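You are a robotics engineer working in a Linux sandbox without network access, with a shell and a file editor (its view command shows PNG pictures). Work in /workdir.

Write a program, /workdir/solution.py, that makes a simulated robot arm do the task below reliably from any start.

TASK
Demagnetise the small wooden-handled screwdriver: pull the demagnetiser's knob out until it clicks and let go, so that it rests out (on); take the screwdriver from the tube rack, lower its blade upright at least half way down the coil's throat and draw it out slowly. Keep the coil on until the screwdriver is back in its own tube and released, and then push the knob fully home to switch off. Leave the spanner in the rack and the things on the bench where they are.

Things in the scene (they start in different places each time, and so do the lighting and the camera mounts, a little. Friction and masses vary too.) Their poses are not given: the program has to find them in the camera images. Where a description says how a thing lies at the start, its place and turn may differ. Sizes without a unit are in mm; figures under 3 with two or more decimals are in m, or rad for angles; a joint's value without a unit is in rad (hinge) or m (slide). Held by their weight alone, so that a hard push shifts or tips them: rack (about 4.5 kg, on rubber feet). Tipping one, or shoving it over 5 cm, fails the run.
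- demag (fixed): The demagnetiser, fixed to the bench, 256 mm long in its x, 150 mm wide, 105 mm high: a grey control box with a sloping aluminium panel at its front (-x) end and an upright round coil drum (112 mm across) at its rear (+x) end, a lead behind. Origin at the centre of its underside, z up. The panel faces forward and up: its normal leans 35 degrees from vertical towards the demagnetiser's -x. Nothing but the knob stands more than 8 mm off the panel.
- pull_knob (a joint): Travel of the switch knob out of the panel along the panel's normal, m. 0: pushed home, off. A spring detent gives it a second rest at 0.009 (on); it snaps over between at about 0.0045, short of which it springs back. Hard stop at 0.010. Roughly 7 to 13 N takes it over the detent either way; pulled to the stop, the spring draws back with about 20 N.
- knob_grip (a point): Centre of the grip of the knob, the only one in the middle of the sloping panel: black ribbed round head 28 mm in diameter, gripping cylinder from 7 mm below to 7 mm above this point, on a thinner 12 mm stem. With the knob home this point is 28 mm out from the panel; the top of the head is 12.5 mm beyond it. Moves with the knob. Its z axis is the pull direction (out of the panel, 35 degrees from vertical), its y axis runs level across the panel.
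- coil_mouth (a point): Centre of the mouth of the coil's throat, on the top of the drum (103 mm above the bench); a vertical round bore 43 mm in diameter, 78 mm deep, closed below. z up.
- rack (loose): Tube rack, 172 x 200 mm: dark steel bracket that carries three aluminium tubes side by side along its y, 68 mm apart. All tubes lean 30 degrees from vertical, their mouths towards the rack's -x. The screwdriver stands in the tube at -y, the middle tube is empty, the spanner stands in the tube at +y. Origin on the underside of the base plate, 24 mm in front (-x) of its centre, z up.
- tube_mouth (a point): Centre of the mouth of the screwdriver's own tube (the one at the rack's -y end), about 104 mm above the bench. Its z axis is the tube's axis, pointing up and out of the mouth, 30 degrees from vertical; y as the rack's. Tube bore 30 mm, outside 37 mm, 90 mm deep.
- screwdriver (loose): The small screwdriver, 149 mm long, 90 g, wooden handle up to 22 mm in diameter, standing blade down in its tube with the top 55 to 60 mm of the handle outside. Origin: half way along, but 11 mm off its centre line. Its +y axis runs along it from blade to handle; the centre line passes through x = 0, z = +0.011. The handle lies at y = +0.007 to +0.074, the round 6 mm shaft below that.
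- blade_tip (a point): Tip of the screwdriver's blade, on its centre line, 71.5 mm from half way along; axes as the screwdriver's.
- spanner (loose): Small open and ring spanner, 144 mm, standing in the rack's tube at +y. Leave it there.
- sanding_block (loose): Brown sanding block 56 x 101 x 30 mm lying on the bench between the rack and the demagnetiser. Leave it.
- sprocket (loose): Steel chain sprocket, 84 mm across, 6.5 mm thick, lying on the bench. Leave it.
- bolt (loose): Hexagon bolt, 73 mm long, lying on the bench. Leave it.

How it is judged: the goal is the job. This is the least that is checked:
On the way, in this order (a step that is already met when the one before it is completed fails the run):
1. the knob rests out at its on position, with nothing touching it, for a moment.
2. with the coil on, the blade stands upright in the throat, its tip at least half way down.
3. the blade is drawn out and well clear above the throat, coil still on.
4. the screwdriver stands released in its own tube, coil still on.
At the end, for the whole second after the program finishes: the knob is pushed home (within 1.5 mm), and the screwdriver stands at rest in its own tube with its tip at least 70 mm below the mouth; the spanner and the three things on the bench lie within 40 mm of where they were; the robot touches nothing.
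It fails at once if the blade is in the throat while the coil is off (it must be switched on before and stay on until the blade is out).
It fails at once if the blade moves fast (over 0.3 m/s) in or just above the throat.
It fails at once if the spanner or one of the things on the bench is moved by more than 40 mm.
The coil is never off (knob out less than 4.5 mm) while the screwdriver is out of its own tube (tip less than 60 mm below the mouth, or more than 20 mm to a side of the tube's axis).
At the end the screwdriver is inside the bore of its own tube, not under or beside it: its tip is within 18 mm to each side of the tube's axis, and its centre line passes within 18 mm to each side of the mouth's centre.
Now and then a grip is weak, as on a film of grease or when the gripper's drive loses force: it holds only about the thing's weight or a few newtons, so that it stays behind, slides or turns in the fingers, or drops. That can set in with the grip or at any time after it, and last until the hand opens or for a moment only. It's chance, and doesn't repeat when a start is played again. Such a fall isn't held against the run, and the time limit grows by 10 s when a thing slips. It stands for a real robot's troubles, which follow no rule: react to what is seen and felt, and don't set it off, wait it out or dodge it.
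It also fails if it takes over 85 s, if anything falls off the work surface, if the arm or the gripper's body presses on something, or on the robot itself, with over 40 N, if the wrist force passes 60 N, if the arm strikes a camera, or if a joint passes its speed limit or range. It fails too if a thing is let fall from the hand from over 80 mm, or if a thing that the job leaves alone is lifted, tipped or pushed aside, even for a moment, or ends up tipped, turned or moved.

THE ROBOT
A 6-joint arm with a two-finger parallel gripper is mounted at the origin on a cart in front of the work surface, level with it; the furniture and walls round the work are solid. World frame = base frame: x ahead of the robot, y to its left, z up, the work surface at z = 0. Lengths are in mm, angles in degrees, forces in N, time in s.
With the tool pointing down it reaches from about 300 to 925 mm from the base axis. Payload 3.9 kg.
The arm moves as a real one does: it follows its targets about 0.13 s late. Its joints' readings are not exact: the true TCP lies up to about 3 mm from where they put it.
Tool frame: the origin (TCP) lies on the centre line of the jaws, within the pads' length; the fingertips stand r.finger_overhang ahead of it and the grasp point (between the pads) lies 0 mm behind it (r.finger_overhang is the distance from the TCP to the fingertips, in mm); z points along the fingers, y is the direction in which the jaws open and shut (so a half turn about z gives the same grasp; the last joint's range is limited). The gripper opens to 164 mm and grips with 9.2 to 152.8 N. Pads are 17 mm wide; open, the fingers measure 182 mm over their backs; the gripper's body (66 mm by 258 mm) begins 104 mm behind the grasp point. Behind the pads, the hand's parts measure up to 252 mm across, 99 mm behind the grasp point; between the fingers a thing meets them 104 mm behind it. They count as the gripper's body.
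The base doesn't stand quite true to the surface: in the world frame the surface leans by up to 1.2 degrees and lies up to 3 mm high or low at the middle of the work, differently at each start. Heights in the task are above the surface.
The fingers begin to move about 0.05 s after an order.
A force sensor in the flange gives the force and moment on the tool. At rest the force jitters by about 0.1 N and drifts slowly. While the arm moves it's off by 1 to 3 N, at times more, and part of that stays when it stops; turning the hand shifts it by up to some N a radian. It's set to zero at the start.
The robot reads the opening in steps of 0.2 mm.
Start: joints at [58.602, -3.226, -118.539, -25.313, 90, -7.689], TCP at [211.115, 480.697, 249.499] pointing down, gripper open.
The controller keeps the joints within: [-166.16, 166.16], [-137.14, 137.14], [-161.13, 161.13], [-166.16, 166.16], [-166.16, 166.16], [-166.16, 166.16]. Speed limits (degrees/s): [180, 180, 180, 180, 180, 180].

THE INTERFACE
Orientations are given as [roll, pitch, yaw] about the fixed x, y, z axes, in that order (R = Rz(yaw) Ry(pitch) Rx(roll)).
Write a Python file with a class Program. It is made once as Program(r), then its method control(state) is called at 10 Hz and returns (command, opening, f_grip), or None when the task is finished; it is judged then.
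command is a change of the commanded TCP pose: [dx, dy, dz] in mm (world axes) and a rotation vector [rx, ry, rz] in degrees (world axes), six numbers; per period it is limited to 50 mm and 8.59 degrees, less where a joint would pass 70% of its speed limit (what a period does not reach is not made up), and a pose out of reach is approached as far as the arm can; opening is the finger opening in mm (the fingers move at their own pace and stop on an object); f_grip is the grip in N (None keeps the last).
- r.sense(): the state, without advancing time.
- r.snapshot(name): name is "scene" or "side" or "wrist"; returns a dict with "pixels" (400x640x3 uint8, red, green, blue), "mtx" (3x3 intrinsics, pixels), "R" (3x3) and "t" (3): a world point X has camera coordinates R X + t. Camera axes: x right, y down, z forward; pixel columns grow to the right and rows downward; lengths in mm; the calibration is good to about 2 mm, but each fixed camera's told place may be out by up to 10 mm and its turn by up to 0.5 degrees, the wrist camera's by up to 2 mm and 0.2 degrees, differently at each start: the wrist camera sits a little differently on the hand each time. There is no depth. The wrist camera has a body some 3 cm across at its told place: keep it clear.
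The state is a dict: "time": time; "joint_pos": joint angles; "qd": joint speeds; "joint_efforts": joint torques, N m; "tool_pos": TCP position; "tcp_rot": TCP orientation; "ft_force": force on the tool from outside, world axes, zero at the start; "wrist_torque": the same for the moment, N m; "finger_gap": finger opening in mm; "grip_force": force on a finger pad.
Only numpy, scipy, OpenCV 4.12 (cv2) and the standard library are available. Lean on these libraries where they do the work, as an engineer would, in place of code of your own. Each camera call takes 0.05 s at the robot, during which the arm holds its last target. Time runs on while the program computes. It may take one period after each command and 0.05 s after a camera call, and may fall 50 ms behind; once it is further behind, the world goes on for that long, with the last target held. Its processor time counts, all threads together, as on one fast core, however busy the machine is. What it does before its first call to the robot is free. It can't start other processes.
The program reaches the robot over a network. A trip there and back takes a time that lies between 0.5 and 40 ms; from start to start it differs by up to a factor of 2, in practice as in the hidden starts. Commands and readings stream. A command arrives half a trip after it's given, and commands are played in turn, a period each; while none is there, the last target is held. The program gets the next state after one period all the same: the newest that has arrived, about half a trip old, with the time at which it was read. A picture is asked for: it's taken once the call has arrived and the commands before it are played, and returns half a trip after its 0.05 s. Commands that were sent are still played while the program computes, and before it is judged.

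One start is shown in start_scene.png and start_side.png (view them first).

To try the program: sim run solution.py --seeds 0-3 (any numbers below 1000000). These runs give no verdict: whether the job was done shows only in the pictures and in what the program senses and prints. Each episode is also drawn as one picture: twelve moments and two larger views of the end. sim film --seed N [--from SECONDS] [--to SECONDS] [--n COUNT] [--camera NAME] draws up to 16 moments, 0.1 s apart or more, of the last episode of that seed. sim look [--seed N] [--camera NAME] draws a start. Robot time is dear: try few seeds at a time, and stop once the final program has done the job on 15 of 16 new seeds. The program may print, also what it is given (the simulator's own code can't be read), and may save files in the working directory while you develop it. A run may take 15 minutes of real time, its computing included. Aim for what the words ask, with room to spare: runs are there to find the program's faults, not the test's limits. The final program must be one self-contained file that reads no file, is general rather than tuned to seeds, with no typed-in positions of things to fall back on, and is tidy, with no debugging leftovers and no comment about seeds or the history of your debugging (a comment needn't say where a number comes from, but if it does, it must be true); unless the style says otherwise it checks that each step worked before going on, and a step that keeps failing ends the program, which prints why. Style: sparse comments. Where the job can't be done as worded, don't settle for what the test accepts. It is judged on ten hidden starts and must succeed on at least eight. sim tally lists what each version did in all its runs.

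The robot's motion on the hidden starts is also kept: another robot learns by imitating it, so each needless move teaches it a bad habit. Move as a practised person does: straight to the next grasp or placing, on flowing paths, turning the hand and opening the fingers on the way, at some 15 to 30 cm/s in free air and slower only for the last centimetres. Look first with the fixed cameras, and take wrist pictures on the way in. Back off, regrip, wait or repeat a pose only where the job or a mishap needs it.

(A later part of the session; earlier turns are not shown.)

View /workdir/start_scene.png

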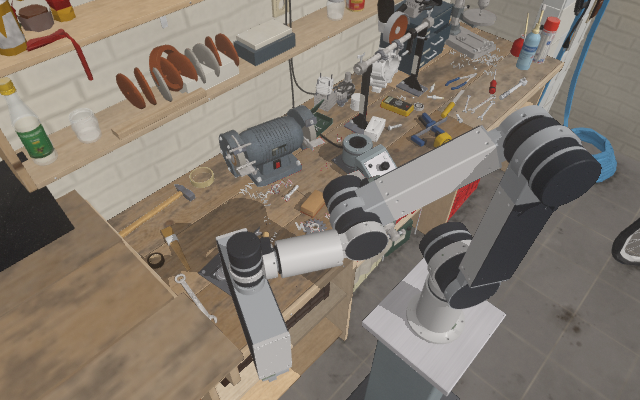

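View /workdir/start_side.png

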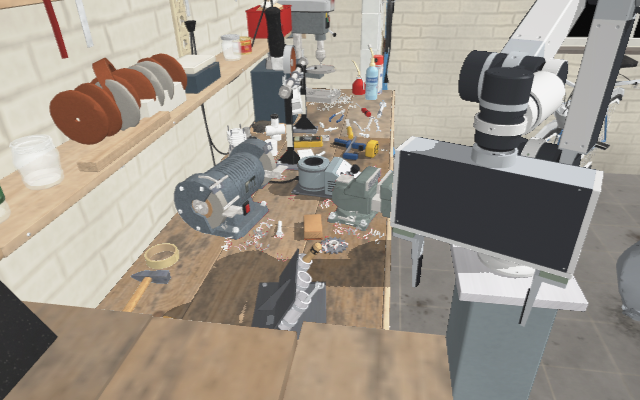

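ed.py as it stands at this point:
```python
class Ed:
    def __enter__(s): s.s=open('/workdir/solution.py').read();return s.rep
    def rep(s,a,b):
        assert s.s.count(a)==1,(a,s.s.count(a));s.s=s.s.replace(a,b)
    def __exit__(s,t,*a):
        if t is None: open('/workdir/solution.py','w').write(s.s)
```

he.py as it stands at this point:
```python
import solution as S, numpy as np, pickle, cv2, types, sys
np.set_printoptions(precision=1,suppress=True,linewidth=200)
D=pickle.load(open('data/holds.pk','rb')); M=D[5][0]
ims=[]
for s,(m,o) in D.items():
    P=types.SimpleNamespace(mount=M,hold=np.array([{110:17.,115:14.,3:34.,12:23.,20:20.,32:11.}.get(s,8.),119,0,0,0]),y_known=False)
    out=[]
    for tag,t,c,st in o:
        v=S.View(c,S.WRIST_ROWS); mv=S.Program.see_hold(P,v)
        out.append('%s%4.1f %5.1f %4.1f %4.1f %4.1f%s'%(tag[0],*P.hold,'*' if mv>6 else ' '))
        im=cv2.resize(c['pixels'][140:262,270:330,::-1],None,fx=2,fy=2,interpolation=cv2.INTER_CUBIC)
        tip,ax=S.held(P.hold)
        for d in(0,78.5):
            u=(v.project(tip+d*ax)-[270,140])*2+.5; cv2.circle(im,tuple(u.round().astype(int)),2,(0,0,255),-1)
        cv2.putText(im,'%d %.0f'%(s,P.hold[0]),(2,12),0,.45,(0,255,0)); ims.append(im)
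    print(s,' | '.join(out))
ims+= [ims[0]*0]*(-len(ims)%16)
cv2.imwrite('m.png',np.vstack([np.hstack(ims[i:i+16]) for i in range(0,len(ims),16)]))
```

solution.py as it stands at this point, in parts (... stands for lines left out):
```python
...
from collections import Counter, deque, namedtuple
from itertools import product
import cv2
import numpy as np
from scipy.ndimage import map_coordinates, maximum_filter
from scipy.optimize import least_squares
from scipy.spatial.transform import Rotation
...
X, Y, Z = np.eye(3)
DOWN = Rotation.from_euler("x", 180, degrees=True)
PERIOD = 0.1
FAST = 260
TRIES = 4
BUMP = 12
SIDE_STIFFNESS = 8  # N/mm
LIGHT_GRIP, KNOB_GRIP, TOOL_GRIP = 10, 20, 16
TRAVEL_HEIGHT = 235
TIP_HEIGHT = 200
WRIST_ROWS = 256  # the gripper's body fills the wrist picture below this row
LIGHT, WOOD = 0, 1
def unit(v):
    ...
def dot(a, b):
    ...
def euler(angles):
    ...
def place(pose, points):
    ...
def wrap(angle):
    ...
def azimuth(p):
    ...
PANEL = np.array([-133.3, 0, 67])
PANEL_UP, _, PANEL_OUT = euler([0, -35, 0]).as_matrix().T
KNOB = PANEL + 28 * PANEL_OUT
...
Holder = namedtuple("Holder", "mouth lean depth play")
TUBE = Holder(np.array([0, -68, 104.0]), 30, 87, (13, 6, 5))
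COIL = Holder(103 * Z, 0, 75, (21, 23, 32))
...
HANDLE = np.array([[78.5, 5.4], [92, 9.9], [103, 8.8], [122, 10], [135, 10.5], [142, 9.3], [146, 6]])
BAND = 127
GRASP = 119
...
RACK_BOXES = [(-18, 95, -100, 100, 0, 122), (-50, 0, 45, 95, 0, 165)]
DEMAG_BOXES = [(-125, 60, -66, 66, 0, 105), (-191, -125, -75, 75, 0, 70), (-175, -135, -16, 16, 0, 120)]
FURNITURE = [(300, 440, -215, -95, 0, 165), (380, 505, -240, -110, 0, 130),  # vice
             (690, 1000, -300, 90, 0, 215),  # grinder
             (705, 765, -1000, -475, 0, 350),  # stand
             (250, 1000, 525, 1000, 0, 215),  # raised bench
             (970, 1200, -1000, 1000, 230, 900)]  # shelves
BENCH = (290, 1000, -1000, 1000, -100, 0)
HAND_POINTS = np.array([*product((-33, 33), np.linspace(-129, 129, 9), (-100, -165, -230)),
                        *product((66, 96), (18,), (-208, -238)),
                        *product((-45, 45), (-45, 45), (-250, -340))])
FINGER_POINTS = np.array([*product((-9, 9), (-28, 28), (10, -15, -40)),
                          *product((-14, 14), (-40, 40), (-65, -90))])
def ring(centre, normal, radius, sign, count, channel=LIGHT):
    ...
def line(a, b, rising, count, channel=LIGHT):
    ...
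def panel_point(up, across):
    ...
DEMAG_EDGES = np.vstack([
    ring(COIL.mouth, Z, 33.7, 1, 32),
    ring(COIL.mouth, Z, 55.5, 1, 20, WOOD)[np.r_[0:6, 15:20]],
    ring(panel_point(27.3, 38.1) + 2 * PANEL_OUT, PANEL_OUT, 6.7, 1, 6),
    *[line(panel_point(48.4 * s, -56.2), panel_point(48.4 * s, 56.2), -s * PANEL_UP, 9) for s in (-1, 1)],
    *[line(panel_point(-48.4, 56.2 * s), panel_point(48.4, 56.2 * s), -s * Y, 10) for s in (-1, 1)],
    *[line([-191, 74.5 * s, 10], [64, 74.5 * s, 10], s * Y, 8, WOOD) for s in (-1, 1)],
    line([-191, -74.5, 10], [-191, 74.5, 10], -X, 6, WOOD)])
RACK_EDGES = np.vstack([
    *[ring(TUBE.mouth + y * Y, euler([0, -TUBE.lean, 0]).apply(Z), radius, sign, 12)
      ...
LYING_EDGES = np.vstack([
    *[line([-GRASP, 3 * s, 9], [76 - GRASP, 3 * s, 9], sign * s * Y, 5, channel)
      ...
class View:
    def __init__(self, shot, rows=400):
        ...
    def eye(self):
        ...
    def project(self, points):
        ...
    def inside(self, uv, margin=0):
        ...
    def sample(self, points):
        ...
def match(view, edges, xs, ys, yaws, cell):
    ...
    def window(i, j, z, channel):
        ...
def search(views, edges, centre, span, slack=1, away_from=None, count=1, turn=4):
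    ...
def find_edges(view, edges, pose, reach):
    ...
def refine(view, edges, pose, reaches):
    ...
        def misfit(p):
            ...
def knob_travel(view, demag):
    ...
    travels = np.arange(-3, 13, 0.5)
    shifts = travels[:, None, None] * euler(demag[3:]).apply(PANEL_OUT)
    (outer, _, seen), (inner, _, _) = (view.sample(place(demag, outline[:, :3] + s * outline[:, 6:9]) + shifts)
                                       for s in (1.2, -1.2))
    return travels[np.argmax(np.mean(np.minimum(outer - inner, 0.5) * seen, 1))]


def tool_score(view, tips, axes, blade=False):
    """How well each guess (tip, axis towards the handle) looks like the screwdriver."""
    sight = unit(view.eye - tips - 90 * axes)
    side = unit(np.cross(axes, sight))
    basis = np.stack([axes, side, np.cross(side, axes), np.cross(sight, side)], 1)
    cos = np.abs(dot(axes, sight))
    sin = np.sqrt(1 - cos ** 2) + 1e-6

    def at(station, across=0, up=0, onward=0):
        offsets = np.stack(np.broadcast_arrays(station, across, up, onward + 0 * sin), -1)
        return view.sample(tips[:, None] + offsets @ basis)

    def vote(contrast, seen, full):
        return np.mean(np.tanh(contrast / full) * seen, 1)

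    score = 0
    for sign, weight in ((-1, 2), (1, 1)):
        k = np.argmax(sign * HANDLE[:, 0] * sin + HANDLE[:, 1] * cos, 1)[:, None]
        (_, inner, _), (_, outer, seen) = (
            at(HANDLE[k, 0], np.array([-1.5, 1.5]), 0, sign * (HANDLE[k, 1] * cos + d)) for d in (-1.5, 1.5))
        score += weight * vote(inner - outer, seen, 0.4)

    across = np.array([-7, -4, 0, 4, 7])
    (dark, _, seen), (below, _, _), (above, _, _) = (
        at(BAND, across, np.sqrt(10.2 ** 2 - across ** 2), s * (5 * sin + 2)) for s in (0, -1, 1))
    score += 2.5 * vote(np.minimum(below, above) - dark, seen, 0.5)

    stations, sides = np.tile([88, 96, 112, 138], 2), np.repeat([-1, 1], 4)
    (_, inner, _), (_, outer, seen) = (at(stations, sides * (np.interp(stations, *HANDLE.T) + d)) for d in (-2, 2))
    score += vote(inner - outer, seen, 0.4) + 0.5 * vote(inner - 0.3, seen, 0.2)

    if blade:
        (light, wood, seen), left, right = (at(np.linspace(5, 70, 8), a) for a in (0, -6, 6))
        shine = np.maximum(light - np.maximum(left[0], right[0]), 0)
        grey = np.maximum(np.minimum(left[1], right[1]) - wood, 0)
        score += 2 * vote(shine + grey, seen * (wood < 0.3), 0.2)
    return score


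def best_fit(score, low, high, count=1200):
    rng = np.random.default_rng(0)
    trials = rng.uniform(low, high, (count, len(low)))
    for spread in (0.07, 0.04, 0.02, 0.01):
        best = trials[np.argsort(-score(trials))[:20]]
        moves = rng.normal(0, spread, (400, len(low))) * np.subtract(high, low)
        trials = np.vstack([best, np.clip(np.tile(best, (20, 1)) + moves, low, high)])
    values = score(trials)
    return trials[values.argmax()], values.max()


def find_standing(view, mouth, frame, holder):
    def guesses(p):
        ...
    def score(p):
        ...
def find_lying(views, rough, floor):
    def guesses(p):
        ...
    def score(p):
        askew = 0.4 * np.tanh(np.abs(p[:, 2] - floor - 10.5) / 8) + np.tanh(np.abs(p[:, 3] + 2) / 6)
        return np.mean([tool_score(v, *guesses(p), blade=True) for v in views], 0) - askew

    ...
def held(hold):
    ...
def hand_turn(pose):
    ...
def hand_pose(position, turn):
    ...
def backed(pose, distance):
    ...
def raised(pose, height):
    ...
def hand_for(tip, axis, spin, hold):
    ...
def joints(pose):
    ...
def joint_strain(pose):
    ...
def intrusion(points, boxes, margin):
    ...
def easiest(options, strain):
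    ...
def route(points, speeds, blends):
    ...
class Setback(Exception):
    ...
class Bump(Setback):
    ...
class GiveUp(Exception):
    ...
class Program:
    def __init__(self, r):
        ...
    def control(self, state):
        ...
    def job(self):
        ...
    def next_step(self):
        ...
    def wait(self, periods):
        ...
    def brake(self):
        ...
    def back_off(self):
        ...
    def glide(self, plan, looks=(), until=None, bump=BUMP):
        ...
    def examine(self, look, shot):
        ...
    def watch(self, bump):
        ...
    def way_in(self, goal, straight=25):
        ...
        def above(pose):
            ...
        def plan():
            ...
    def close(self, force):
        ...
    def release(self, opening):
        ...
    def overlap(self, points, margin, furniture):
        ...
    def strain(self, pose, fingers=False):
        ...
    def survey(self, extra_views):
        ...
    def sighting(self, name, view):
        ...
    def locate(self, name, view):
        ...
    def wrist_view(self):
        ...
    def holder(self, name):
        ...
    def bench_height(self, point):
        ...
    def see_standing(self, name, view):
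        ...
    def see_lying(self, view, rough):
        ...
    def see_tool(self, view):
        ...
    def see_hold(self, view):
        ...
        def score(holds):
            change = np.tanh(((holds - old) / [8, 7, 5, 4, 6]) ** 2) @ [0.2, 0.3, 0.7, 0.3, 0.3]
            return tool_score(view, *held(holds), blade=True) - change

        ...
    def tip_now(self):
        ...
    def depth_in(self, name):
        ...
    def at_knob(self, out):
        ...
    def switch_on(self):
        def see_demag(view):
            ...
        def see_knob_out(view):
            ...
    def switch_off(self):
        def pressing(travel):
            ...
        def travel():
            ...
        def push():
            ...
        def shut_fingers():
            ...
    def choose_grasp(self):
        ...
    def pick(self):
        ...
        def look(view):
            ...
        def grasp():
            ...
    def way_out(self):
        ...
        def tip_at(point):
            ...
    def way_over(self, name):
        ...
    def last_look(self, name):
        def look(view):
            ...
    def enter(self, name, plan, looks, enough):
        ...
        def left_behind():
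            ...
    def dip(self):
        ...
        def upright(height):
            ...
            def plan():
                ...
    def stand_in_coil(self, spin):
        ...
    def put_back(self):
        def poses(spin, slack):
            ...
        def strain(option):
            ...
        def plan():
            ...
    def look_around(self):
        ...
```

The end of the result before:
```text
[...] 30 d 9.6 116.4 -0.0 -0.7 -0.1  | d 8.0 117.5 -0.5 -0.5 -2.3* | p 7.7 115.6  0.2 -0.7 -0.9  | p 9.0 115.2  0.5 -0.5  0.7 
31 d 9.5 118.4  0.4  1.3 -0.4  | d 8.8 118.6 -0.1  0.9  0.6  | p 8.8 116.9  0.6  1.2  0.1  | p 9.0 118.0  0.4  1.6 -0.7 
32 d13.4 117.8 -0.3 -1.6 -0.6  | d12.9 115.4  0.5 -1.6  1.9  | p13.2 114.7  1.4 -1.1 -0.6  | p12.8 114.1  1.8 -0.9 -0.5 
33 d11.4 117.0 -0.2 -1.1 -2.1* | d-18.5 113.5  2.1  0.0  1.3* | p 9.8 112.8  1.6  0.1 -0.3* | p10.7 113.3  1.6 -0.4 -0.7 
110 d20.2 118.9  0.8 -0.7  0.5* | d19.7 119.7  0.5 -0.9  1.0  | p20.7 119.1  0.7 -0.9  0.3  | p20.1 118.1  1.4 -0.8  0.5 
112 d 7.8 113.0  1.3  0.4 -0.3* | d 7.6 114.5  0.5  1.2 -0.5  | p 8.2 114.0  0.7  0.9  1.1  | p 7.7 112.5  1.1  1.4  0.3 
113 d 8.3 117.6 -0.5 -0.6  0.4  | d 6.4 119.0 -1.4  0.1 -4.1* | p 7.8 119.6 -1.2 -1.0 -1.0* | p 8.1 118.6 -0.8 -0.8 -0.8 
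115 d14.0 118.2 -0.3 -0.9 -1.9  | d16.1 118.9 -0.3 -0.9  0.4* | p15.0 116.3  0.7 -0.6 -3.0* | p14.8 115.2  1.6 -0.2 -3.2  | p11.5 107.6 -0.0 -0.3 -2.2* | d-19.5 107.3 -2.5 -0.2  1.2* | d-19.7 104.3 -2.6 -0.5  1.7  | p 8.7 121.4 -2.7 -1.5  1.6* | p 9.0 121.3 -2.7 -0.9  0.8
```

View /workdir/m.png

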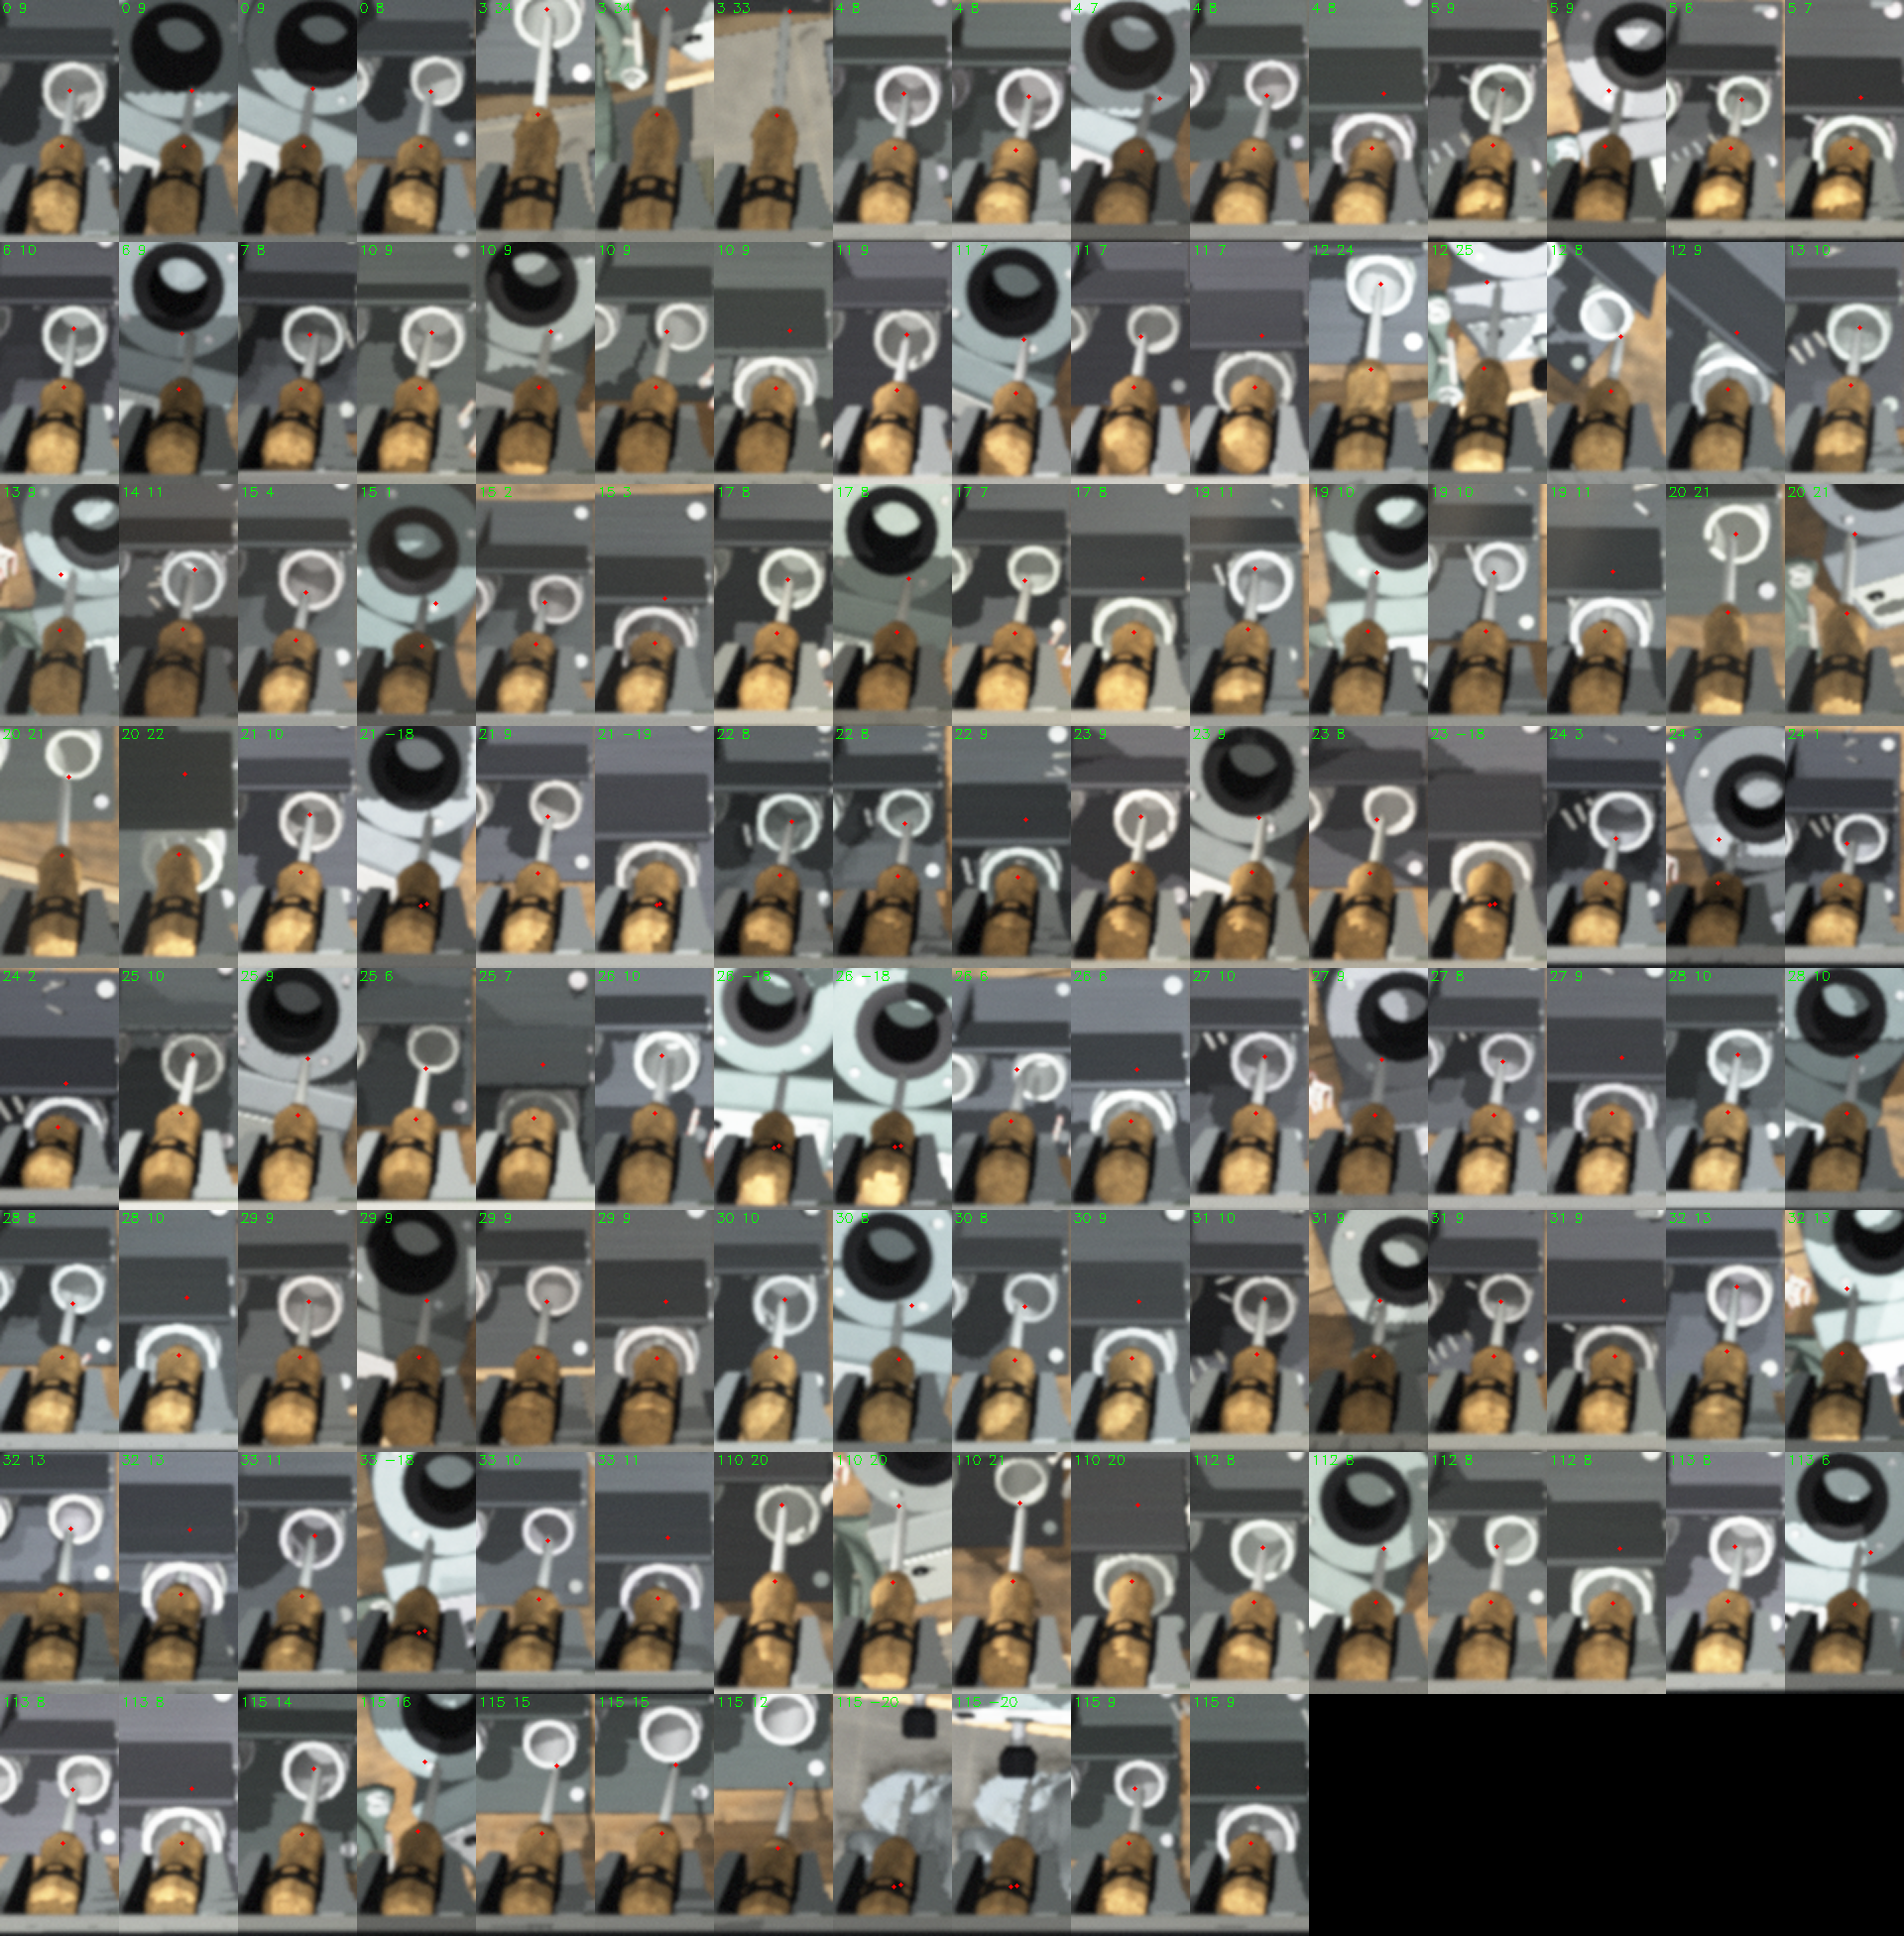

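```bash
cd /workdir && python3 - <<'E'
from ed import Ed
with Ed() as rep:
    rep("def tool_score(view, tips, axes, blade=False):","def tool_score(view, tips, axes, blade=None):")
    rep("""    if blade:
        (light, wood, seen), left, right = (at(np.linspace(5, 70, 8), a) for a in (0, -6, 6))
        shine = np.maximum(light - np.maximum(left[0], right[0]), 0)
        grey = np.maximum(np.minimum(left[1], right[1]) - wood, 0)
        score += 2 * vote(shine + grey, seen * (wood < 0.3), 0.2)
""","""    if blade:
        stations = np.linspace(5, 70, 8)
        (light, wood, seen), left, right = (at(stations, a) for a in (0, -6, 6))
        shine = np.maximum(light - np.maximum(left[0], right[0]), 0)
        grey = np.maximum(np.minimum(left[1], right[1]) - wood, 0)
        seen = seen & (wood < 0.3)
        if blade == "lit":
            score += 2 * vote(shine + grey, seen, 0.2)
        else:
            shade = np.maximum(np.minimum(left[0], right[0]) - light, 0)
            score += W * vote(shine + shade + grey, seen & ((92 - stations) * sin > 11), 0.2)
""")
    rep("*guesses(p), blade=True)",'*guesses(p), blade="lit")')
    rep("*held(holds), blade=True)",'*held(holds), blade="any")')
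s=open('he.py').read()
s=s.replace("ims=[]","ims=[];S.W=float(sys.argv[1])")
open('he.py','w').write(s)
E
for w in 0 2 1; do echo W $w; python3 he.py $w > he_$w.txt; grep '\*' he_$w.txt; done; cat he_1.txt | tail -1
```

```text
W 0
12 d24.7 118.4 -0.0 -1.2  0.1  | d24.9 118.2  0.2 -1.1 -0.3  | p 9.1 116.1  0.5 -0.4 -1.3* | p 9.4 116.5  0.1 -0.7 -0.5 
15 d 4.9 116.8 -1.2 -2.4  0.1* | d 2.9 116.7 -1.8 -1.9 -0.1  | p 2.6 117.8 -2.0 -2.5  0.3  | p 3.3 119.1 -2.5 -2.6  0.5 
19 d10.0 115.7  0.2 -1.6  0.6* | d 9.5 116.5 -0.2 -1.7 -0.1  | p10.1 116.3 -0.3 -2.1  0.9  | p10.3 116.0 -0.3 -1.9  0.4 
22 d 7.7 117.5 -0.6 -0.4 -0.9  | p 7.7 119.0 -1.6 -0.2  2.2* | p 9.8 118.9 -2.8 -0.3  1.6 
24 d 4.4 116.7 -0.4 -2.1  0.8* | d 2.9 115.4 -0.2 -2.3  1.9  | p 2.1 114.3  0.1 -2.2  1.0  | p 2.6 115.2 -0.2 -1.9  1.2 
26 d10.7 116.2  0.6 -1.2  0.4* | d 5.2 114.7 -0.2 -1.0  0.2* | d 4.9 114.2 -0.1 -0.4  0.2  | p 5.3 113.5  0.3 -1.0  0.1  | p 5.9 113.7  0.2 -0.9  0.6 
33 d10.8 117.8 -0.7 -1.3 -2.2* | d10.1 117.6 -0.4 -1.2 -1.3  | p10.7 117.5 -0.7 -1.3 -0.4  | p11.2 117.5 -0.5 -1.4 -0.4 
110 d20.5 119.5  0.4 -1.1  0.1* | d20.3 119.4  0.8 -0.8  0.7  | p20.6 119.0  0.8 -0.6  0.3  | p20.2 118.2  1.3 -0.5 -0.2 
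115 d14.4 117.1  0.4 -0.5 -0.3  | d16.5 116.7  1.1 -0.8 -0.6  | p14.5 115.9  1.0 -0.7 -2.1  | p14.8 115.0  1.5 -0.5 -3.4  | p11.8 107.5  0.0 -0.8 -3.0* | d11.9 106.8  0.2  0.1 -2.9  | d11.9 106.7  0.4  0.1 -3.2  | p 7.9 113.5  1.3 -0.7 -0.4* | p 8.5 113.5  1.1 -0.4  0.8 
W 2
5 d 8.6 117.1  0.9 -0.4 -1.1  | d 8.6 118.0  0.5 -0.5 -1.1  | p 5.6 119.0  0.8 -0.5 -1.3* | p 6.4 119.5  0.5 -0.2 -0.5 
12 d23.9 117.8  0.8 -0.9 -0.2  | d23.4 116.8  1.7 -0.9 -0.8  | p 8.0 112.9  1.9 -0.2 -1.2* | p 7.9 113.0  1.6 -0.2  1.1 
15 d 4.2 117.6 -1.5 -2.8 -0.6* | d 3.4 116.0 -1.6 -1.9  0.4  | p 2.0 115.8 -1.4 -2.1 -1.1  | p 2.6 117.5 -1.6 -2.2 -0.9 
19 d10.1 117.1 -0.3 -2.2  2.3* | d10.1 117.4 -0.6 -1.6  0.2  | p 9.7 116.1 -0.2 -2.3  0.2  | p10.5 114.2  0.6 -1.7  0.4 
24 d 3.9 117.7 -0.8 -1.9 -0.6* | d 2.3 117.5 -1.2 -1.9 -0.9  | p 2.5 118.2 -1.7 -2.3  0.4  | p 1.7 118.7 -1.3 -1.7 -1.3 
25 d 8.9 116.3  0.2 -1.5 -0.7  | d 9.1 116.5  0.3 -2.0  0.2  | p 6.1 116.3  0.1 -2.0  0.0* | p 7.4 115.9  0.4 -1.6  0.4 
26 d 9.3 117.2 -0.2 -1.0 -1.7  | d 5.0 115.6 -0.5 -1.0 -0.2* | d 4.3 115.1 -0.4 -0.6  0.6  | p 6.4 115.4 -0.6 -1.2  1.3  | p 6.5 115.2 -0.5 -1.1  0.9 
110 d19.9 119.8  0.2 -1.0  0.6* | d19.5 119.7  0.3 -0.7  1.1  | p20.5 119.2  0.5 -0.4  0.3  | p20.2 118.7  0.9 -0.7  0.8 
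115 d14.9 116.7  1.2 -1.1 -2.5  | d14.9 115.3  1.9 -0.6 -0.4  | p15.1 116.1  0.6 -0.6 -3.6* | p14.6 114.4  2.1 -0.7 -3.2  | p11.8 106.7  0.4  0.0 -2.8* | d11.9 108.7 -0.7  0.1 -2.6  | d11.7 108.1 -0.3 -0.2 -3.3  | p 7.9 114.0  0.8 -0.9  0.6* | p 8.6 113.6  1.0 -0.4  0.6 
W 1
12 d23.4 116.6  1.8 -1.1 -0.6  | d23.5 115.7  2.5 -0.8 -0.7  | p 8.1 113.6  1.6 -0.2 -1.3* | p 8.2 114.4  1.2 -0.6  0.1 
15 d 4.2 116.3 -0.8 -2.5 -0.3* | d 3.0 115.2 -1.0 -1.5  0.6  | p 2.0 116.2 -1.3 -2.4 -0.5  | p 3.4 117.1 -1.6 -2.4  0.3 
19 d10.2 117.5 -0.7 -2.0  2.2* | d10.1 115.4  0.4 -1.6  0.7  | p10.0 115.5  0.1 -2.2  0.3  | p10.2 115.6 -0.1 -1.8 -0.1 
21 d 9.6 114.1  1.7 -0.6 -1.3* | d 9.2 114.6  1.0 -0.1 -1.3  | p 9.5 114.7  1.4 -0.7 -1.8  | p 9.9 113.4  2.0 -0.2  0.2 
24 d 4.4 118.7 -1.2 -2.3  0.1* | d 2.1 117.8 -1.2 -1.8 -0.9  | p 2.5 117.9 -1.1 -2.1  0.4  | p 1.8 118.4 -1.1 -2.0 -0.5 
25 d 9.1 116.7  0.2 -1.6 -1.0  | d 9.0 116.8  0.3 -1.9  0.1  | p 6.0 115.1  0.6 -1.6  0.2* | p 6.9 115.7  0.7 -1.9  0.3 
26 d10.3 116.6  0.1 -1.0  0.2  | d 5.0 114.9 -0.3 -1.0  0.2* | d 4.6 114.6 -0.2 -0.7  0.5  | p 6.3 114.3 -0.1 -1.2  1.0  | p 5.9 113.8  0.1 -0.9  0.9 
110 d20.0 118.9  0.9 -0.4  0.9* | d19.8 119.5  0.5 -0.7  1.0  | p20.3 119.2  0.5 -0.5  0.1  | p19.9 118.7  0.8 -0.8  0.0 
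115 d15.2 117.1  0.6 -1.4 -2.7  | d15.3 116.0  1.5 -0.3 -0.1  | p14.9 114.3  1.8 -0.3 -3.4* | p14.6 111.9  3.5 -0.1 -3.9  | p11.6 106.0  1.2 -0.5 -3.0* | d12.1 107.6 -0.3  0.0 -2.7  | d11.8 108.4 -0.6 -0.5 -3.7  | p 8.1 114.6  0.5 -0.8 -0.1* | p 8.4 114.7  0.4 -0.4  1.1 
115 d15.2 117.1  0.6 -1.4 -2.7  | d15.3 116.0  1.5 -0.3 -0.1  | p14.9 114.3  1.8 -0.3 -3.4* | p14.6 111.9  3.5 -0.1 -3.9  | p11.6 106.0  1.2 -0.5 -3.0* | d12.1 107.6 -0.3  0.0 -2.7  | d11.8 108.4 -0.6 -0.5 -3.7  | p 8.1 114.6  0.5 -0.8 -0.1* | p 8.4 114.7  0.4 -0.4  1.1
```

```bash
cd /workdir && python3 - <<'E'
import re
s=open('solution.py').read(); o=open('sol_v94.py').read()
f=lambda t:t[t.index('def tool_score'):t.index('def best_fit')]
s=s.replace(f(s),f(o)).replace('blade="lit"','blade=True').replace(', blade="any")',')')
s=s.replace("for spread in (0.07, 0.04, 0.02, 0.01):","for spread in (0.07, 0.04, 0.02, 0.01, 0.005):")
s=s.replace("/ [8, 7, 5, 4, 6]) ** 2) @ [0.2, 0.3, 0.7, 0.3, 0.3]","/ [8, 7, 5, 4, 5]) ** 2) @ [0.2, 0.3, 0.7, 0.3, 0.3]")
open('solution.py','w').write(s)
E
python3 he.py 0; diff sol_v94.py solution.py
```

```text
0 d 9.1 118.7 -0.2 -0.4  0.2  | d 9.5 118.6 -0.3 -0.0 -0.6  | d 8.7 118.2 -0.2  0.1 -2.2  | p 9.0 118.1  0.2 -0.4 -1.2 
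3 d34.3 118.2  0.9 -0.9 -1.4  | d33.5 117.9  1.6 -1.3 -1.2  | p33.4 116.4  2.8 -0.9 -3.4 
4 d 8.4 117.5 -0.4 -0.7  0.2  | d 8.7 117.1 -0.3 -0.9 -0.9  | d 8.1 117.1 -0.5 -0.5 -3.1  | p 8.7 116.6  0.1 -0.9 -1.6  | p 8.6 116.6  0.0 -0.9 -1.4 
5 d 9.3 118.3  0.4 -0.3  0.2  | d 9.2 118.3  0.2  0.1 -0.4  | p 7.0 120.1  0.3 -0.0  0.5  | p 6.6 119.6  0.4 -0.3  0.6 
6 d 9.0 118.5 -0.1 -0.6  0.3  | d 9.2 117.2  0.2  0.1  0.9 
7 d 8.7 116.3  1.0 -0.6 -1.1 
10 d 9.3 118.3  0.1 -1.6 -1.0  | d 9.7 117.4  0.7 -1.7 -1.3  | p 9.6 116.3  1.1 -2.2 -1.2  | p10.1 116.4  0.7 -1.7 -0.7 
11 d 8.1 117.0 -0.3 -0.2  0.6  | d 7.6 116.8 -0.5 -0.1  1.7  | p 7.4 117.5  2.2  0.2  0.1  | p 7.5 116.9  2.5  1.1 -0.4 
12 d24.9 118.5 -0.2 -1.0 -0.0  | d24.8 118.6 -0.1 -1.1 -0.0  | p 9.0 116.3  0.2 -0.7 -1.0* | p 9.0 116.3  0.3 -0.5 -0.3 
13 d 8.9 118.8  0.7 -0.2 -0.6  | d10.2 118.0  0.8  1.3  0.6 
14 d 9.8 118.8 -0.5 -0.7  0.4 
15 d 4.6 115.1 -0.6 -2.3  0.2* | d 3.2 115.0 -1.1 -1.7 -0.1  | p 3.0 116.1 -1.3 -2.4  1.1  | p 3.4 116.7 -1.6 -2.4  0.9 
17 d 8.3 117.7 -0.1 -0.8 -0.6  | d 8.3 117.3 -0.1 -0.7 -1.2  | p 8.0 117.1  0.3 -1.2 -0.7  | p 8.7 116.8  0.3 -0.7  0.3 
19 d10.0 116.7 -0.3 -1.9  0.4  | d10.0 116.0  0.1 -1.6  0.5  | p 9.9 115.0  0.4 -1.8  0.3  | p10.5 114.6  0.3 -1.7  0.4 
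20 d21.0 118.9  0.5 -0.7  1.1  | d20.8 118.9  0.4 -0.7  1.0  | p20.8 119.0  0.3 -0.6  0.5  | p21.7 119.3  0.2 -0.7  0.5 
21 d10.0 117.6 -0.3 -0.8 -0.8  | d 9.7 117.3 -0.1 -0.6 -1.3  | p 9.6 117.3  0.0 -1.1  0.1  | p10.4 117.2  0.0 -0.7  0.0 
22 d 7.8 117.2 -0.4 -0.5 -0.4  | p 7.9 116.6 -0.1 -0.1  0.0  | p 9.8 115.0 -0.7  0.1  0.9 
23 d 9.2 119.0 -0.3 -0.8  0.7  | d 9.0 118.6 -0.3 -0.6  0.8  | p 9.5 118.6 -0.2 -0.6  0.9  | p 9.6 118.1  0.0 -0.4  0.5 
24 d 4.5 117.1 -0.6 -2.3  0.5* | d 3.1 117.1 -0.8 -2.2  1.5  | p 2.4 116.7 -0.8 -2.2  1.3  | p 1.9 116.5 -0.6 -1.9 -0.1 
25 d10.1 117.9 -0.5 -1.8 -0.7  | d 9.6 119.0 -0.9 -2.3  0.5  | p 7.3 119.6 -1.3 -2.4  0.4  | p 7.6 119.2 -1.1 -2.5  0.1 
26 d10.5 117.0 -0.0 -1.4  0.1  | d 5.2 115.9 -0.6 -0.9 -0.4* | d 5.2 115.8 -0.6 -0.7  0.0  | p 5.8 114.9 -0.2 -1.4  0.4  | p 5.9 114.3 -0.2 -1.0  0.7 
27 d 8.6 119.6 -0.6  0.3 -0.8  | d 9.0 119.0 -0.3  0.6 -1.5  | p 8.7 118.3  0.1  0.5 -0.1  | p 9.1 118.1  0.2  1.0 -0.2 
28 d 9.5 118.5  0.0 -1.4  0.3  | d10.0 118.4 -0.3 -1.3 -0.1  | p 9.6 118.0  0.3 -1.5  0.1  | p10.0 117.4  0.3 -1.4  0.1 
29 d 9.6 117.3 -0.2 -0.6  0.3  | d 9.9 117.5 -0.4 -0.5  0.7  | p 9.3 117.2  0.0 -0.9  0.3  | p 9.4 116.8 -0.0 -0.6 -0.0 
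30 d 9.0 116.5 -0.4 -0.6  0.1  | d 8.9 116.7 -0.4 -0.5  0.3  | p 8.5 116.7 -0.1 -0.8  0.3  | p 9.1 115.6  0.4 -0.6  0.5 
31 d 8.4 117.8  0.0  1.4 -0.2  | d 8.9 117.9  0.2  1.3 -0.3  | p 8.3 117.6  0.2  1.2 -0.1  | p 9.3 117.2  0.9  1.1  0.3 
32 d13.0 117.1 -0.1 -1.3 -0.2  | d13.2 116.8 -0.0 -1.2  0.1  | p13.0 116.6  0.3 -1.3 -0.1  | p13.2 116.3  0.4 -1.2  0.1 
33 d10.8 117.6 -0.7 -0.8  0.9  | d10.9 118.3 -1.0 -1.0 -0.6  | p11.0 117.8 -0.8 -1.4  0.1  | p11.3 117.8 -0.8 -1.4 -0.1 
110 d20.7 119.1  0.9 -0.9  1.9* | d20.4 119.2  0.9 -0.6  0.6  | p20.0 118.0  1.4 -0.8 -0.2  | p19.7 117.6  1.7 -0.7 -0.1 
112 d 8.5 116.8 -0.5  0.3  0.7  | d 8.6 118.6 -1.6  0.9  0.3  | p 9.0 119.1 -1.9  0.0  0.3  | p 8.5 117.2 -1.0  0.8 -0.1 
113 d 8.4 118.0 -0.5 -0.6  0.4  | d 8.6 117.6 -0.4  0.1 -0.6  | p 8.3 117.6 -0.3 -0.7 -0.2  | p 8.3 117.5 -0.3 -0.5  0.4 
115 d14.7 117.3  0.5 -1.2 -1.7  | d15.3 117.0  0.8 -1.0 -1.8  | p21.7 118.1  1.2 -1.5  1.4* | p21.2 118.4  1.4 -2.0  1.2  | p46.0 119.7  0.8 -1.9  1.6* | d12.1 110.6 -1.4 -1.0 -0.7* | d11.7 109.5 -1.1 -0.8 -1.3  | p 8.4 117.0 -0.6 -1.0 -0.3* | p 8.6 117.3 -0.7 -0.8  0.3 
279c279
<     for spread in (0.07, 0.04, 0.02, 0.01):
---
>     for spread in (0.07, 0.04, 0.02, 0.01, 0.005):
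316c316,317
< # how far the tip reaches beyond the TCP, and the centre line's offsets along and across the pads.
---
> # how far the tip reaches beyond the TCP, the centre line's offsets along and across the pads, and
> # its skew towards one pad.
319c320
<     angle, reach, shift, y = np.split(hold, 4, -1)
---
>     angle, reach, shift, y, skew = np.split(hold, 5, -1)
321c322
<     axis = -sin * X - cos * Z
---
>     axis = unit(-sin * X - cos * Z + np.radians(skew) * Y)
699,700c700,701
<             slide, shift = (holds - old)[:, 1:3].T
<             return tool_score(view, *held(holds)) - 0.3 * np.tanh((slide / 7) ** 2) - 0.7 * np.tanh((shift / 5) ** 2)
---
>             change = np.tanh(((holds - old) / [8, 7, 5, 4, 5]) ** 2) @ [0.2, 0.3, 0.7, 0.3, 0.3]
>             return tool_score(view, *held(holds)) - change
702,703c703,704
<         low = [max(old[0] - 60, -40), old[1] - 12, old[2] - 6, -3.5]
<         high = [old[0] + 30, 148, old[2] + 6, 3.5]
---
>         low = [max(old[0] - 60, -40), old[1] - 12, old[2] - 6, -3.5, -5]
>         high = [old[0] + 30, 148, old[2] + 6, 3.5, 5]
791c792
<             options = [((azimuth(-axis) + skew, np.array([angle, GRASP, shift, 0])), abs(angle - 55) + 2 * abs(skew))
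---
>             options = [((azimuth(-axis) + skew, np.r_[angle, GRASP, shift, 0, 0]), abs(angle - 55) + 2 * abs(skew))
795c796
<             options = [((ahead + skew, np.array([angle, GRASP, 0, 0])), abs(angle - 8) + abs(skew))
---
>             options = [((ahead + skew, np.r_[angle, GRASP, 0, 0, 0]), abs(angle - 8) + abs(skew))
```

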